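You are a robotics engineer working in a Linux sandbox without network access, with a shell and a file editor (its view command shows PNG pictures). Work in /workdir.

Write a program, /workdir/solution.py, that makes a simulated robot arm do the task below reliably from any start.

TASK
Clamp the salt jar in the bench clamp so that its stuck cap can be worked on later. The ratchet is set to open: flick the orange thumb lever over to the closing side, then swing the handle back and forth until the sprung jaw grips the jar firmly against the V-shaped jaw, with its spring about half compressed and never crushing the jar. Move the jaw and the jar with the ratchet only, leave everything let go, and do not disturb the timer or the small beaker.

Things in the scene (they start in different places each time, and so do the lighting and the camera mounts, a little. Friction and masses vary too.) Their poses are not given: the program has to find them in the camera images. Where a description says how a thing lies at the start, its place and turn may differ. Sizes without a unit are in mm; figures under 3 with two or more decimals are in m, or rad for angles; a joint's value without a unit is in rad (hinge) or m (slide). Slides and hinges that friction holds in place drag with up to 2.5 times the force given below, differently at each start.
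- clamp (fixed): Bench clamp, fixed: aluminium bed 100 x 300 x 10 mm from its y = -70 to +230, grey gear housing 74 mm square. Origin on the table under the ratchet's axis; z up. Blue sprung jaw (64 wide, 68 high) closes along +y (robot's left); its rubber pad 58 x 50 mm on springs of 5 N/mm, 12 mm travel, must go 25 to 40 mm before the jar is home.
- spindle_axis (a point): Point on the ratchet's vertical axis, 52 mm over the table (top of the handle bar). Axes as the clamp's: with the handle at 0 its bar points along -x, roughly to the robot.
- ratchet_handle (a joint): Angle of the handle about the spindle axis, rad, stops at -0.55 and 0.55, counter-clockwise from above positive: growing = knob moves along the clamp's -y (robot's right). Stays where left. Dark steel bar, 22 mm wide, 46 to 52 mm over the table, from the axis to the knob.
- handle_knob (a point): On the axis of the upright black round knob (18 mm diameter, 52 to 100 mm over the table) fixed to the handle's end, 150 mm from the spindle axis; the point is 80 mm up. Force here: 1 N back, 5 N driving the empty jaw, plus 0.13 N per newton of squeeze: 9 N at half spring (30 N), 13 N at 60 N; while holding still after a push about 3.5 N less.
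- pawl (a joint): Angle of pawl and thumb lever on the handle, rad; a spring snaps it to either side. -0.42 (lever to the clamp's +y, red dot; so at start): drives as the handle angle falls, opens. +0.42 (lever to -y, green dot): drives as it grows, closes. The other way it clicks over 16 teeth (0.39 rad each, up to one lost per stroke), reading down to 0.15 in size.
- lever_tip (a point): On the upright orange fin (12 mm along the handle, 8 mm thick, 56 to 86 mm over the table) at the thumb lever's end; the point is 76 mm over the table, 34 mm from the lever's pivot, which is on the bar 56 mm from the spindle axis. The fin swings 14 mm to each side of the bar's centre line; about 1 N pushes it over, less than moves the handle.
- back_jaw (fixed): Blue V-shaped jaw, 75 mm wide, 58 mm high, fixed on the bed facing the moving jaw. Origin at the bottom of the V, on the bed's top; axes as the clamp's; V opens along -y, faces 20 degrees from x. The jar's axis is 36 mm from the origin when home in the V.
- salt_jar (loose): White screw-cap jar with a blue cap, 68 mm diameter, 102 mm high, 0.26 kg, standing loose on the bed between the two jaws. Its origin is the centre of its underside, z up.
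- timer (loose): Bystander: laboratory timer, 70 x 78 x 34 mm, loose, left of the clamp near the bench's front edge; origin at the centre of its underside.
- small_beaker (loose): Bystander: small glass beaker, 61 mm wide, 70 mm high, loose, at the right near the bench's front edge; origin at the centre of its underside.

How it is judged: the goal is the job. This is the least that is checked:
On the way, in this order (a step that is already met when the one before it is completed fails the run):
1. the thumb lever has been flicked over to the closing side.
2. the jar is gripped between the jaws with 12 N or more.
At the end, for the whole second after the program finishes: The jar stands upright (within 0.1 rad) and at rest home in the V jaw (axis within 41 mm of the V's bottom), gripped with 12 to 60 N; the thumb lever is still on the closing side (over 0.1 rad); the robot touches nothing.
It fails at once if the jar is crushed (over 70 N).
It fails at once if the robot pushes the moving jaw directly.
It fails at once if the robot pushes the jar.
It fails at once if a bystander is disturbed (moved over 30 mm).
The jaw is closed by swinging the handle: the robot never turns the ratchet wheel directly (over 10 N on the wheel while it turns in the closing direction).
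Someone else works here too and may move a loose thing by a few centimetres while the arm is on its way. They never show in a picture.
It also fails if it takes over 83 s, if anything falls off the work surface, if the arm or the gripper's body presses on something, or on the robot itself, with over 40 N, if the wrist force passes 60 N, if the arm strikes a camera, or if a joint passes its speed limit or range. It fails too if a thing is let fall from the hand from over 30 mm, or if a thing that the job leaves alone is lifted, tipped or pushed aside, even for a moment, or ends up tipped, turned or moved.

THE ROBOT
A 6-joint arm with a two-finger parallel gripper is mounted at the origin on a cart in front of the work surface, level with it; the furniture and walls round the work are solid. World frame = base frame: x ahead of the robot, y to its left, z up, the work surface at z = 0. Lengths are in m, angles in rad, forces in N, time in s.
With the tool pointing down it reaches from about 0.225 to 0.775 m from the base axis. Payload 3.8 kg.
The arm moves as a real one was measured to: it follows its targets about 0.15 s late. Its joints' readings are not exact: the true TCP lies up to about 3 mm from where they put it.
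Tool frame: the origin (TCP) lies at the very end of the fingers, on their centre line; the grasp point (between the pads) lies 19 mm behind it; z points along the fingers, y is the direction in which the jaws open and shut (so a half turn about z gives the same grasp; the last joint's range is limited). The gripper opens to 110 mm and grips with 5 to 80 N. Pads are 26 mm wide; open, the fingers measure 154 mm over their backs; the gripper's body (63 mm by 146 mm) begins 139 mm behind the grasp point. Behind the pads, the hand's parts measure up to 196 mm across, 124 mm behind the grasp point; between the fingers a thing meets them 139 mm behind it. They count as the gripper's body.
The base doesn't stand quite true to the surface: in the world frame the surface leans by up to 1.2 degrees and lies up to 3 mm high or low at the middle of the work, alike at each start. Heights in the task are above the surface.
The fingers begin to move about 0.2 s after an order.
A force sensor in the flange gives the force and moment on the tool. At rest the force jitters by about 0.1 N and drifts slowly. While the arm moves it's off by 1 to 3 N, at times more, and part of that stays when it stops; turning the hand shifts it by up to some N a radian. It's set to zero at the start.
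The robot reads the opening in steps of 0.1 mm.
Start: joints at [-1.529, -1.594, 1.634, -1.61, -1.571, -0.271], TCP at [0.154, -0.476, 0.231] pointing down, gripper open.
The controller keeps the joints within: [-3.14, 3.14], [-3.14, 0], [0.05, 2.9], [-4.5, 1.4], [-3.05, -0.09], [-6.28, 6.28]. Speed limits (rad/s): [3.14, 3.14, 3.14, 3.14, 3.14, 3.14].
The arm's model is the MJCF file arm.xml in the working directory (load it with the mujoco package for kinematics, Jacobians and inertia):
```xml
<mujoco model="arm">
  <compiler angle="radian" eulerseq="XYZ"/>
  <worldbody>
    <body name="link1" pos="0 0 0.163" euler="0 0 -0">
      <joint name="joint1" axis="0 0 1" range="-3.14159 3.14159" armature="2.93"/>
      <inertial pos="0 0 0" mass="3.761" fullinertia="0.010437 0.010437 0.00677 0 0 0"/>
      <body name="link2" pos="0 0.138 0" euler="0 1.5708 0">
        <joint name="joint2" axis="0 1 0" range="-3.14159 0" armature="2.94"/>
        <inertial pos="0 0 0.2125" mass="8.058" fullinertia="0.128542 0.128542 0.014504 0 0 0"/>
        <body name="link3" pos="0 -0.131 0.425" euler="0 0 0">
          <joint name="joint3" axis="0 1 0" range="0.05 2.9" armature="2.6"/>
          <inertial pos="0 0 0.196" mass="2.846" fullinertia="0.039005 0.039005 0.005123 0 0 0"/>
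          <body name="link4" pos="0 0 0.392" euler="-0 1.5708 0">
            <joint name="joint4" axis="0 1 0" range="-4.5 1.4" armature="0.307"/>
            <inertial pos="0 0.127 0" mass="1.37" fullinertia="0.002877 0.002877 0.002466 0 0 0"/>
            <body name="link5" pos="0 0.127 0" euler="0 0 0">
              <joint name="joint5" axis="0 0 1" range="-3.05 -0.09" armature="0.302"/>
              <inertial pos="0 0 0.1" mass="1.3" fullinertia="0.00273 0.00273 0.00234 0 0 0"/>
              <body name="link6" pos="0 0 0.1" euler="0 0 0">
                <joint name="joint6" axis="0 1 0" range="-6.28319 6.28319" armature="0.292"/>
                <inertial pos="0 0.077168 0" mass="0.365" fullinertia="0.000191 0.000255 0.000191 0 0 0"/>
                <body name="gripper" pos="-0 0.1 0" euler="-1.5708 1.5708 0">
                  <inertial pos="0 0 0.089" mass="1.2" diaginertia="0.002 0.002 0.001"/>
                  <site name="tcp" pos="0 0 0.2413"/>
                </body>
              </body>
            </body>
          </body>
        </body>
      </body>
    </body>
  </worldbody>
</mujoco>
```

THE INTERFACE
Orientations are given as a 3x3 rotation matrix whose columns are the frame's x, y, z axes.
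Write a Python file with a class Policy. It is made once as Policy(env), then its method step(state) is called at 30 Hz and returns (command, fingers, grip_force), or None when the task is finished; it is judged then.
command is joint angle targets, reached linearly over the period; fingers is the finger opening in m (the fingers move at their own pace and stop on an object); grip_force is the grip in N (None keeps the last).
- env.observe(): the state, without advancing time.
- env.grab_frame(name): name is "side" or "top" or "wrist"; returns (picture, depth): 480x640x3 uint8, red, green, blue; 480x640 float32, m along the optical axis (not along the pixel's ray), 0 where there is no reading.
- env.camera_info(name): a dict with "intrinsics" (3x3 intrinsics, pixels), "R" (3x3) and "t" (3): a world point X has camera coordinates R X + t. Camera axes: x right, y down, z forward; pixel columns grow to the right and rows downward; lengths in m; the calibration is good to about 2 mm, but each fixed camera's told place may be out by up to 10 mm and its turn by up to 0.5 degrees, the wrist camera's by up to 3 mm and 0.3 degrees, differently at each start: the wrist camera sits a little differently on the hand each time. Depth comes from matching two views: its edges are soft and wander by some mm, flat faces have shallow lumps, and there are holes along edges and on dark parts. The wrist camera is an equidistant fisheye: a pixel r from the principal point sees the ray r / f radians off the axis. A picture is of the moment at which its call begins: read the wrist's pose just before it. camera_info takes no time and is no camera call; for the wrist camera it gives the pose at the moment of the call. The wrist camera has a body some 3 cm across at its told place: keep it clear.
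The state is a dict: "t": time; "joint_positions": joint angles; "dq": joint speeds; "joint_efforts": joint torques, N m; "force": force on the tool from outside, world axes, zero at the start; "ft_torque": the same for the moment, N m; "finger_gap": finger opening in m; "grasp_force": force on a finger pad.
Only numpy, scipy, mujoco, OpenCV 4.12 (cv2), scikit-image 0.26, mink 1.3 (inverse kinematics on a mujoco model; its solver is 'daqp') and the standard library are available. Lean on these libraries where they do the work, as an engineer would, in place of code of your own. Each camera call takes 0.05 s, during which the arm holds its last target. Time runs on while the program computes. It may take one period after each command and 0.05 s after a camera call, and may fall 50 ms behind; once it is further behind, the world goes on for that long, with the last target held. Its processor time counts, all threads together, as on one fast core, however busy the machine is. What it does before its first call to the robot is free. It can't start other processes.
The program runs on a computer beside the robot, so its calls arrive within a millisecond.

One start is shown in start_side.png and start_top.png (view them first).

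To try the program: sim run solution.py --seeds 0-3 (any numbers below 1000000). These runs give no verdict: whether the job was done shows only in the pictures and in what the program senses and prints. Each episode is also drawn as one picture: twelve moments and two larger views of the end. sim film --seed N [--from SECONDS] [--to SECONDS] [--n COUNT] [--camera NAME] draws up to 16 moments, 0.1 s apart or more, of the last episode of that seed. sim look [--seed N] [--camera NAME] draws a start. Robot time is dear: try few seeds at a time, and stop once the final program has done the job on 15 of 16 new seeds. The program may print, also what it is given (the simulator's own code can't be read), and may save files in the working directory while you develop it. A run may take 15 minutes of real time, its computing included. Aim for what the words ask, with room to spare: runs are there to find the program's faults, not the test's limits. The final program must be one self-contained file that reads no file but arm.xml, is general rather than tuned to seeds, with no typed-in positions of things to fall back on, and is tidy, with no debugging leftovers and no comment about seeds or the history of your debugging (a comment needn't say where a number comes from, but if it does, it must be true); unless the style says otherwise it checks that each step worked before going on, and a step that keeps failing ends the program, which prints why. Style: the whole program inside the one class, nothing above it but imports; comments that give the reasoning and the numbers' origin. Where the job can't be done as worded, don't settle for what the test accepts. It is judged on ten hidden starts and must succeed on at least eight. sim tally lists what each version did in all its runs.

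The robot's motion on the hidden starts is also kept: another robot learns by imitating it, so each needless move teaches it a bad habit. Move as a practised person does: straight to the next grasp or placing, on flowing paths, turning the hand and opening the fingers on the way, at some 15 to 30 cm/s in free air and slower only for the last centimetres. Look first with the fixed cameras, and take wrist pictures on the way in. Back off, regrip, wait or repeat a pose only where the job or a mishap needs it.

View /workdir/start_side.png

View /workdir/start_top.png

```bash
cd /workdir; ls -la; sim --help; sim run --help; sim look --help; sim film --help; nproc
```

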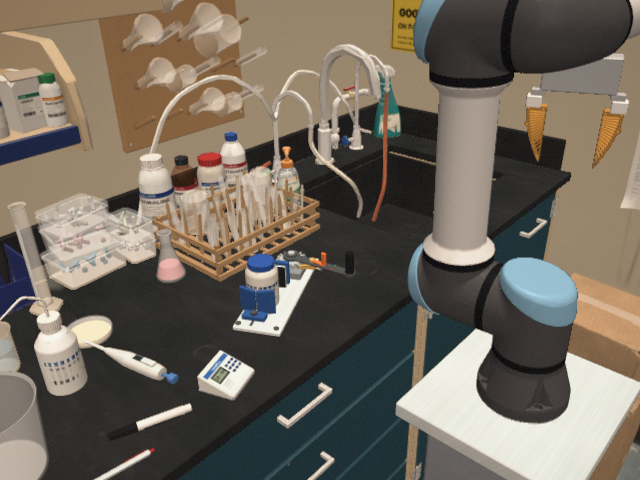

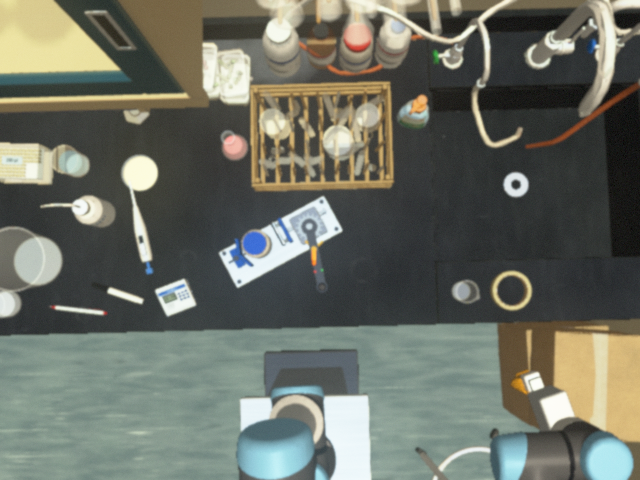

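```text
total 952
drwxr-xr-x  3 agent agent   4096 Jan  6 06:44 .
drwxr-xr-x 23 root  root    4096 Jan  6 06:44 ..
-rw-r--r--  1 agent agent   1907 Jan  1  1970 arm.xml
drwxr-xr-x  2 agent agent   4096 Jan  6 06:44 pics
-rw-r--r--  1 agent agent 481186 Jan  1  1970 start_side.png
-rw-r--r--  1 agent agent 473373 Jan  1  1970 start_top.png
usage: sim [-h] {run,look,film,tally} ...

positional arguments:
  {run,look,film,tally}

options:
  -h, --help            show this help message and exit
usage: sim run [-h] [--seeds SEEDS] [--film] program

positional arguments:
  program

options:
  -h, --help     show this help message and exit
  --seeds SEEDS
  --film
usage: sim look [-h] [--seed SEED] [--camera CAMERA]

options:
  -h, --help       show this help message and exit
  --seed SEED
  --camera CAMERA
usage: sim film [-h] [--seed SEED] [--from START] [--to STOP] [--n N]
                [--camera CAMERA]

options:
  -h, --help       show this help message and exit
  --seed SEED
  --from START
  --to STOP
  --n N
  --camera CAMERA
4
```

```bash
cd /workdir; mkdir -p d; cat > grab.py <<'E'
import numpy as np, pickle, time, os
class Policy:
    def __init__(s, env):
        s.env=env
    def step(s, st):
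        out={'st':st}
        for n in ('top','side','wrist'):
            info=s.env.camera_info(n)
            out[n]=(info,)+tuple(s.env.grab_frame(n))
        k=len([f for f in os.listdir('d') if f.startswith('g')])
        pickle.dump(out,open(f'd/g{k}.pkl','wb'))
        if k==0:
            print(st)
            for n in ('top','side','wrist'): print(n,out[n][0])
        return None
E
sim run grab.py --seeds 0-7; ls d pics
```

```text
seed 0: ran (1.45 s)
  peaks (forces smoothed over 0.04 s; joint_speed as a share of its limit): {'wrist_N': 0.02, 'joint_speed': 0.0}
seed 1: ran (1.45 s)
  peaks (forces smoothed over 0.04 s; joint_speed as a share of its limit): {'wrist_N': 0.02, 'joint_speed': 0.0}
  printed:
    {'t': 0.0, 'joint_positions': array([-1.529304, -1.594296,  1.6338  , -1.610304, -1.5708  , -0.271296]), 'dq': array([-0.00017434,  0.0002425 , -0.00102679,  0.00013591,  0.00067464,
            0.00076588]), 'joint_efforts': array([-5.07778556e-01, -2.28933860e+01, -2.45754315e+01, -2.85730318e+00,
           -3.74849560e-03,  2.39952311e-02]), 'force': array([0., 0., 0.]), 'ft_torque': array([0.00653067, 0.00435353, 0.00246083]), 'grasp_force': 0.0, 'finger_gap': 0.110484}
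    top {'intrinsics': array([[617.47638416,   0.        , 320.42552978],
           [  0.        , 617.47638416, 243.63290743],
           [  0.        ,   0.        ,   1.        ]]), 'R': array([[-0.01910303, -0.99976252, -0.01048694],
           [-0.99833629,  0.01964441, -0.05421017],
           [ 0.05440331,  0.00943391, -0.99847448]]), 't': array([-0.04088293,  0.49246466,  1.51478194])}
    side {'intrinsics': array([[593.30828028,   0.        , 320.69149795],
           [  0.        , 593.30828028, 246.21911494],
           [  0.        ,   0.        ,   1.        ]]), 'R': array([[-0.7702547 , -0.63729197, -0.02380436],
           [-0.30099457,  0.39619372, -0.86742885],
           [ 0.56223658, -0.66097616, -0.4969915 ]]), 't': array([0.33658267, 0.2372862 , 1.04347096])}
    wrist {'intrinsics': array([[400.19668887,   0.        , 316.60138079],
           [  0.        , 400.19668887, 238.48464281],
           [  0.        ,   0.        ,   1.        ]]), 'R': array([[-9.51535990e-01, -3.07536724e-01,  6.50105143e-04],
           [-2.97846823e-01,  9.22077248e-01,  2.47104874e-01],
           [-7.65932704e-02,  2.34935549e-01, -9.68988524e-01]]), 't': array([0.01792614, 0.45324717, 0.58233101])}
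seed 2: ran (1.45 s)
  peaks (forces smoothed over 0.04 s; joint_speed as a share of its limit): {'wrist_N': 0.02, 'joint_speed': 0.0}
seed 3: ran (1.45 s)
  peaks (forces smoothed over 0.04 s; joint_speed as a share of its limit): {'wrist_N': 0.02, 'joint_speed': 0.0}
seed 4: ran (1.45 s)
  peaks (forces smoothed over 0.04 s; joint_speed as a share of its limit): {'wrist_N': 0.02, 'joint_speed': 0.0}
seed 5: ran (1.45 s)
  peaks (forces smoothed over 0.04 s; joint_speed as a share of its limit): {'wrist_N': 0.02, 'joint_speed': 0.0}
seed 6: ran (1.45 s)
  peaks (forces smoothed over 0.04 s; joint_speed as a share of its limit): {'wrist_N': 0.02, 'joint_speed': 0.0}
seed 7: ran (1.45 s)
  peaks (forces smoothed over 0.04 s; joint_speed as a share of its limit): {'wrist_N': 0.02, 'joint_speed': 0.0}
8 run
d:
g0.pkl
g1.pkl
g2.pkl
g3.pkl
g4.pkl
g5.pkl
g6.pkl
g7.pkl

pics:
```

```bash
cd /workdir; cat > v.py <<'E'
import pickle,numpy as np,cv2
T=[];S=[];D=[]
for k in range(8):
    d=pickle.load(open(f'd/g{k}.pkl','rb'))
    T.append(cv2.resize(d['top'][1][150:330,180:420],None,fx=2,fy=2,interpolation=cv2.INTER_CUBIC))
    S.append(cv2.resize(d['side'][1][200:380,180:420],None,fx=2,fy=2,interpolation=cv2.INTER_CUBIC))
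def grid(L): return np.vstack([np.hstack(L[:4]),np.hstack(L[4:])])
cv2.imwrite('a.png',np.vstack([grid(T),grid(S)])[...,::-1])
d=pickle.load(open(f'd/g0.pkl','rb'))
cv2.imwrite('b.png',d['wrist'][1][...,::-1])
E
python3 v.py
```

View /workdir/a.png

View /workdir/b.png

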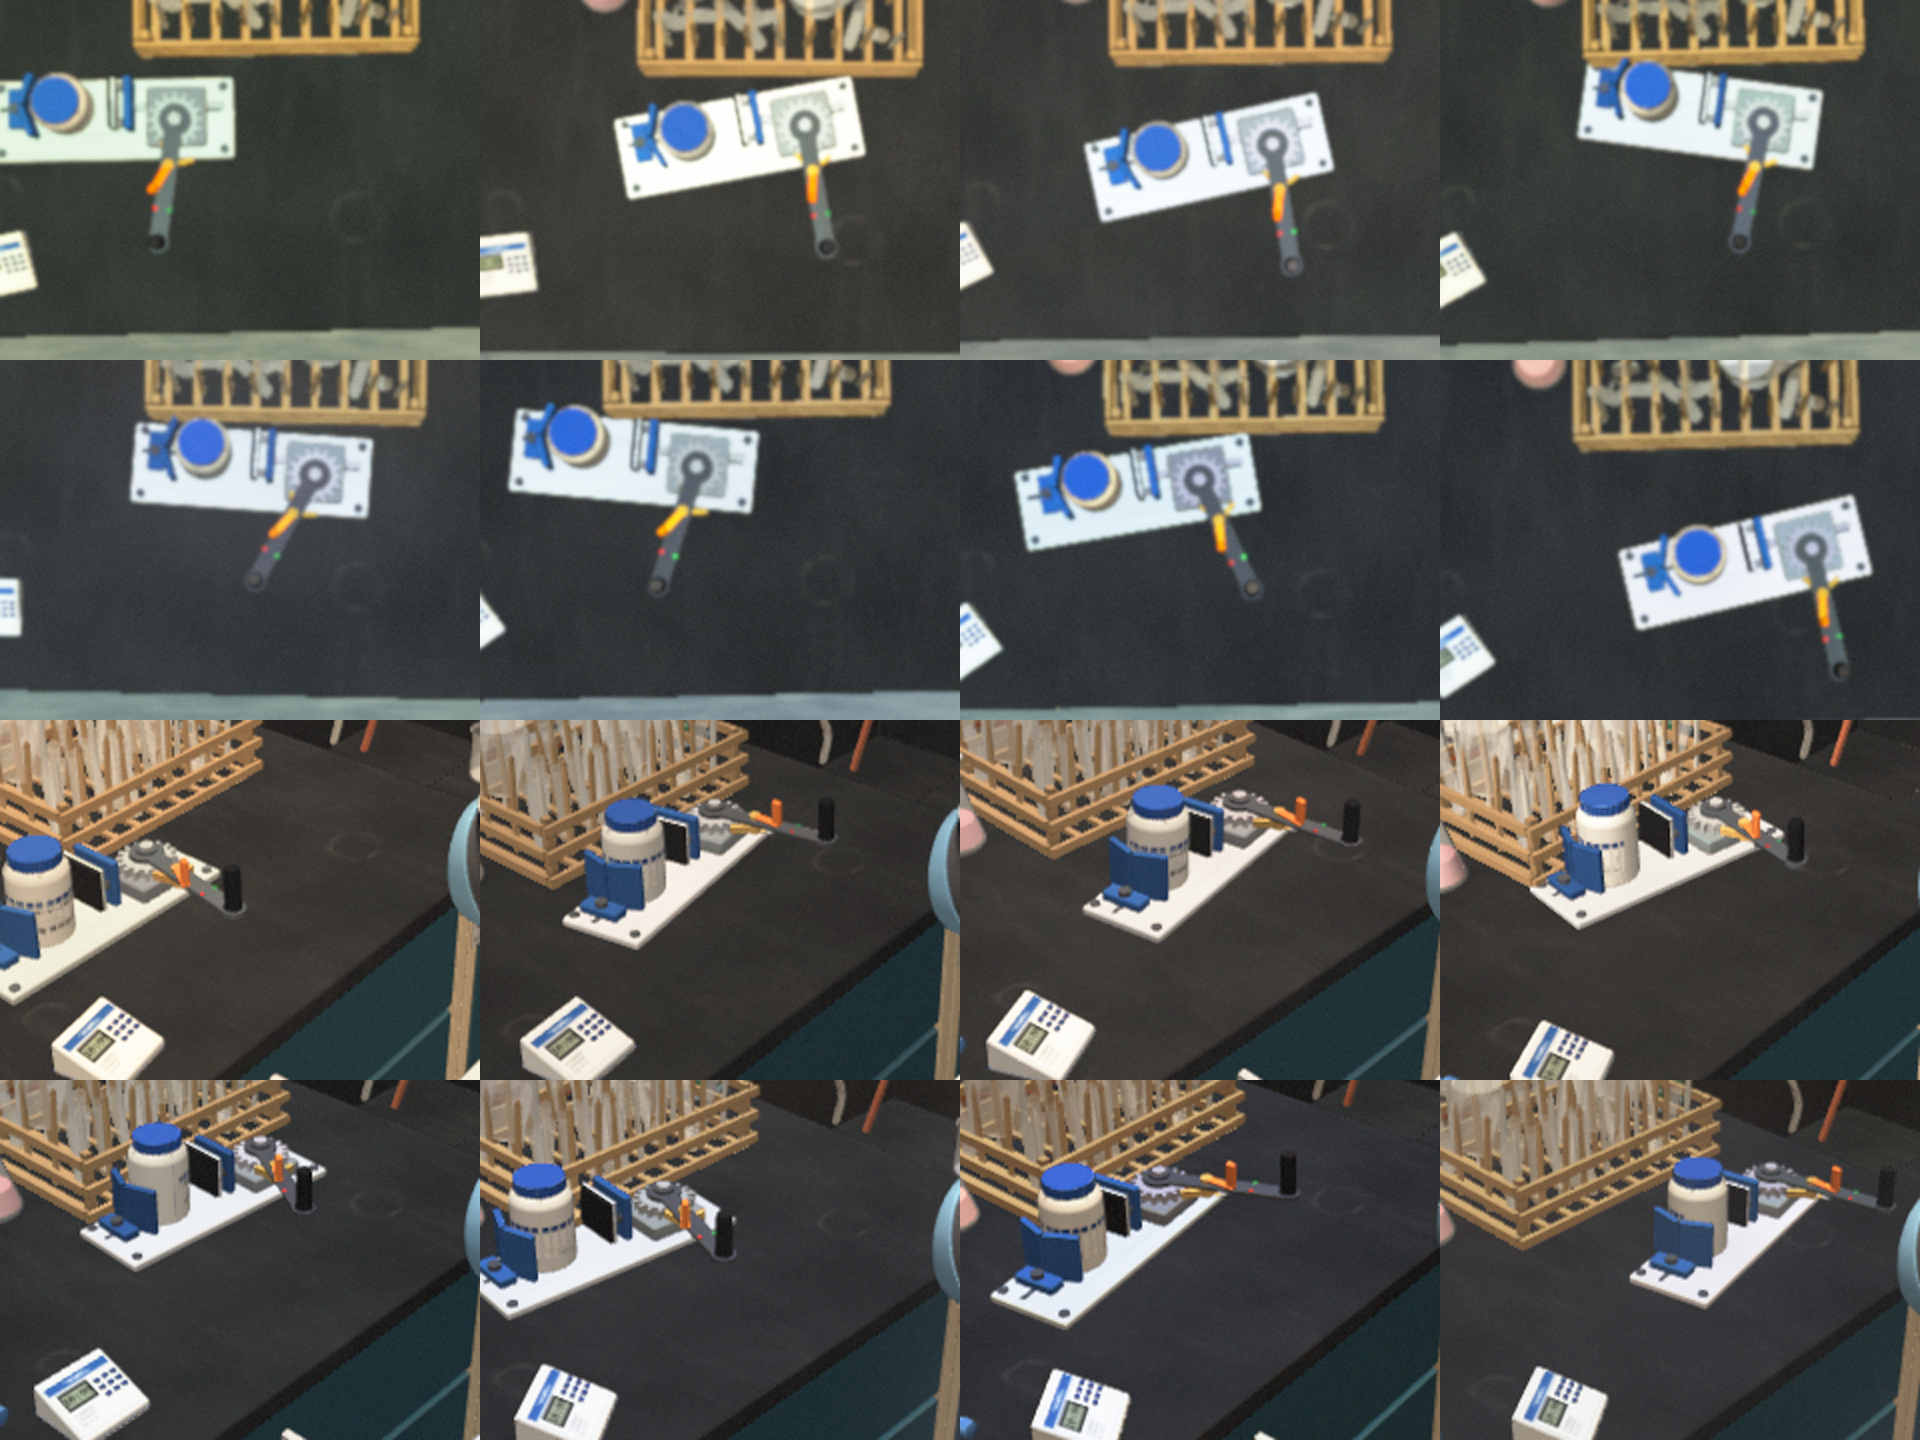

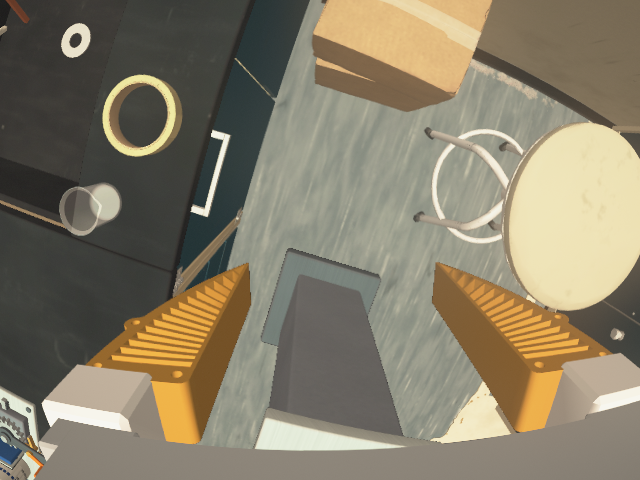

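```bash
cd /workdir; cat > v.py <<'E'
import pickle,numpy as np,cv2,mujoco
np.set_printoptions(precision=4,suppress=True,linewidth=150)
m=mujoco.MjModel.from_xml_path('arm.xml');dd=mujoco.MjData(m)
def cloud(info,D):
    K=info['intrinsics'];v,u=np.mgrid[:480,:640]
    P=np.stack([(u-K[0,2])/K[0,0]*D,(v-K[1,2])/K[1,1]*D,D],-1)
    return (P-info['t'])@info['R']
L=[]
for k in range(8):
    d=pickle.load(open(f'd/g{k}.pkl','rb'))
    dd.qpos[:]=d['st']['joint_positions'];mujoco.mj_kinematics(m,dd)
    R=dd.site_xmat[0].reshape(3,3);p=dd.site_xpos[0]
    i=d['wrist'][0]
    c=-i['R'].T@i['t']
    print(R.T@(c-p),(R.T@i['R'].T).ravel())
    if k==0: print(R,p,[-d[n][0]['R'].T@d[n][0]['t'] for n in('top','side')])
    if k<4:
      col=[]
      for n,sl in (('top',np.s_[150:330,180:420]),('side',np.s_[200:380,180:420])):
        X=cloud(d[n][0],d[n][2])
        z=cv2.applyColorMap(np.clip((X[...,2]+.02)/.14*255,0,255).astype('u1'),cv2.COLORMAP_TURBO);z[d[n][2]==0]=0
        col.append(cv2.resize(z[sl],None,fx=2,fy=2,interpolation=0))
      L.append(np.vstack(col))
cv2.imwrite('a.png',np.hstack(L))
E
python3 v.py
```

View /workdir/a.png

```text
[-0.0831  0.0181 -0.2212] [ 0.0002  0.969   0.2471 -1.      0.0003 -0.0006 -0.0007 -0.2471  0.969 ]
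[[-0.3077  0.9515 -0.    ]
 [ 0.9515  0.3077  0.    ]
 [ 0.      0.     -1.    ]] [ 0.1539 -0.4757  0.2311] [array([ 0.4085, -0.0648,  1.5387]), array([-0.256 ,  0.8102,  0.7324])]
[-0.0831  0.0181 -0.2212] [ 0.0002  0.969   0.2471 -1.      0.0003 -0.0006 -0.0007 -0.2471  0.969 ]
[-0.0831  0.0181 -0.2212] [ 0.0002  0.969   0.2471 -1.      0.0004 -0.0006 -0.0007 -0.2471  0.969 ]
[-0.0831  0.0181 -0.2212] [ 0.0002  0.969   0.2471 -1.      0.0003 -0.0006 -0.0007 -0.2471  0.969 ]
[-0.0831  0.0181 -0.2212] [ 0.0002  0.969   0.2471 -1.      0.0003 -0.0006 -0.0006 -0.2471  0.969 ]
[-0.0831  0.0181 -0.2212] [ 0.0002  0.969   0.2471 -1.      0.0003 -0.0006 -0.0007 -0.2471  0.969 ]
[-0.0831  0.0181 -0.2212] [ 0.0002  0.969   0.2471 -1.      0.0004 -0.0006 -0.0006 -0.2471  0.969 ]
[-0.0831  0.0181 -0.2212] [ 0.0002  0.969   0.2471 -1.      0.0003 -0.0006 -0.0007 -0.2471  0.969 ]
```

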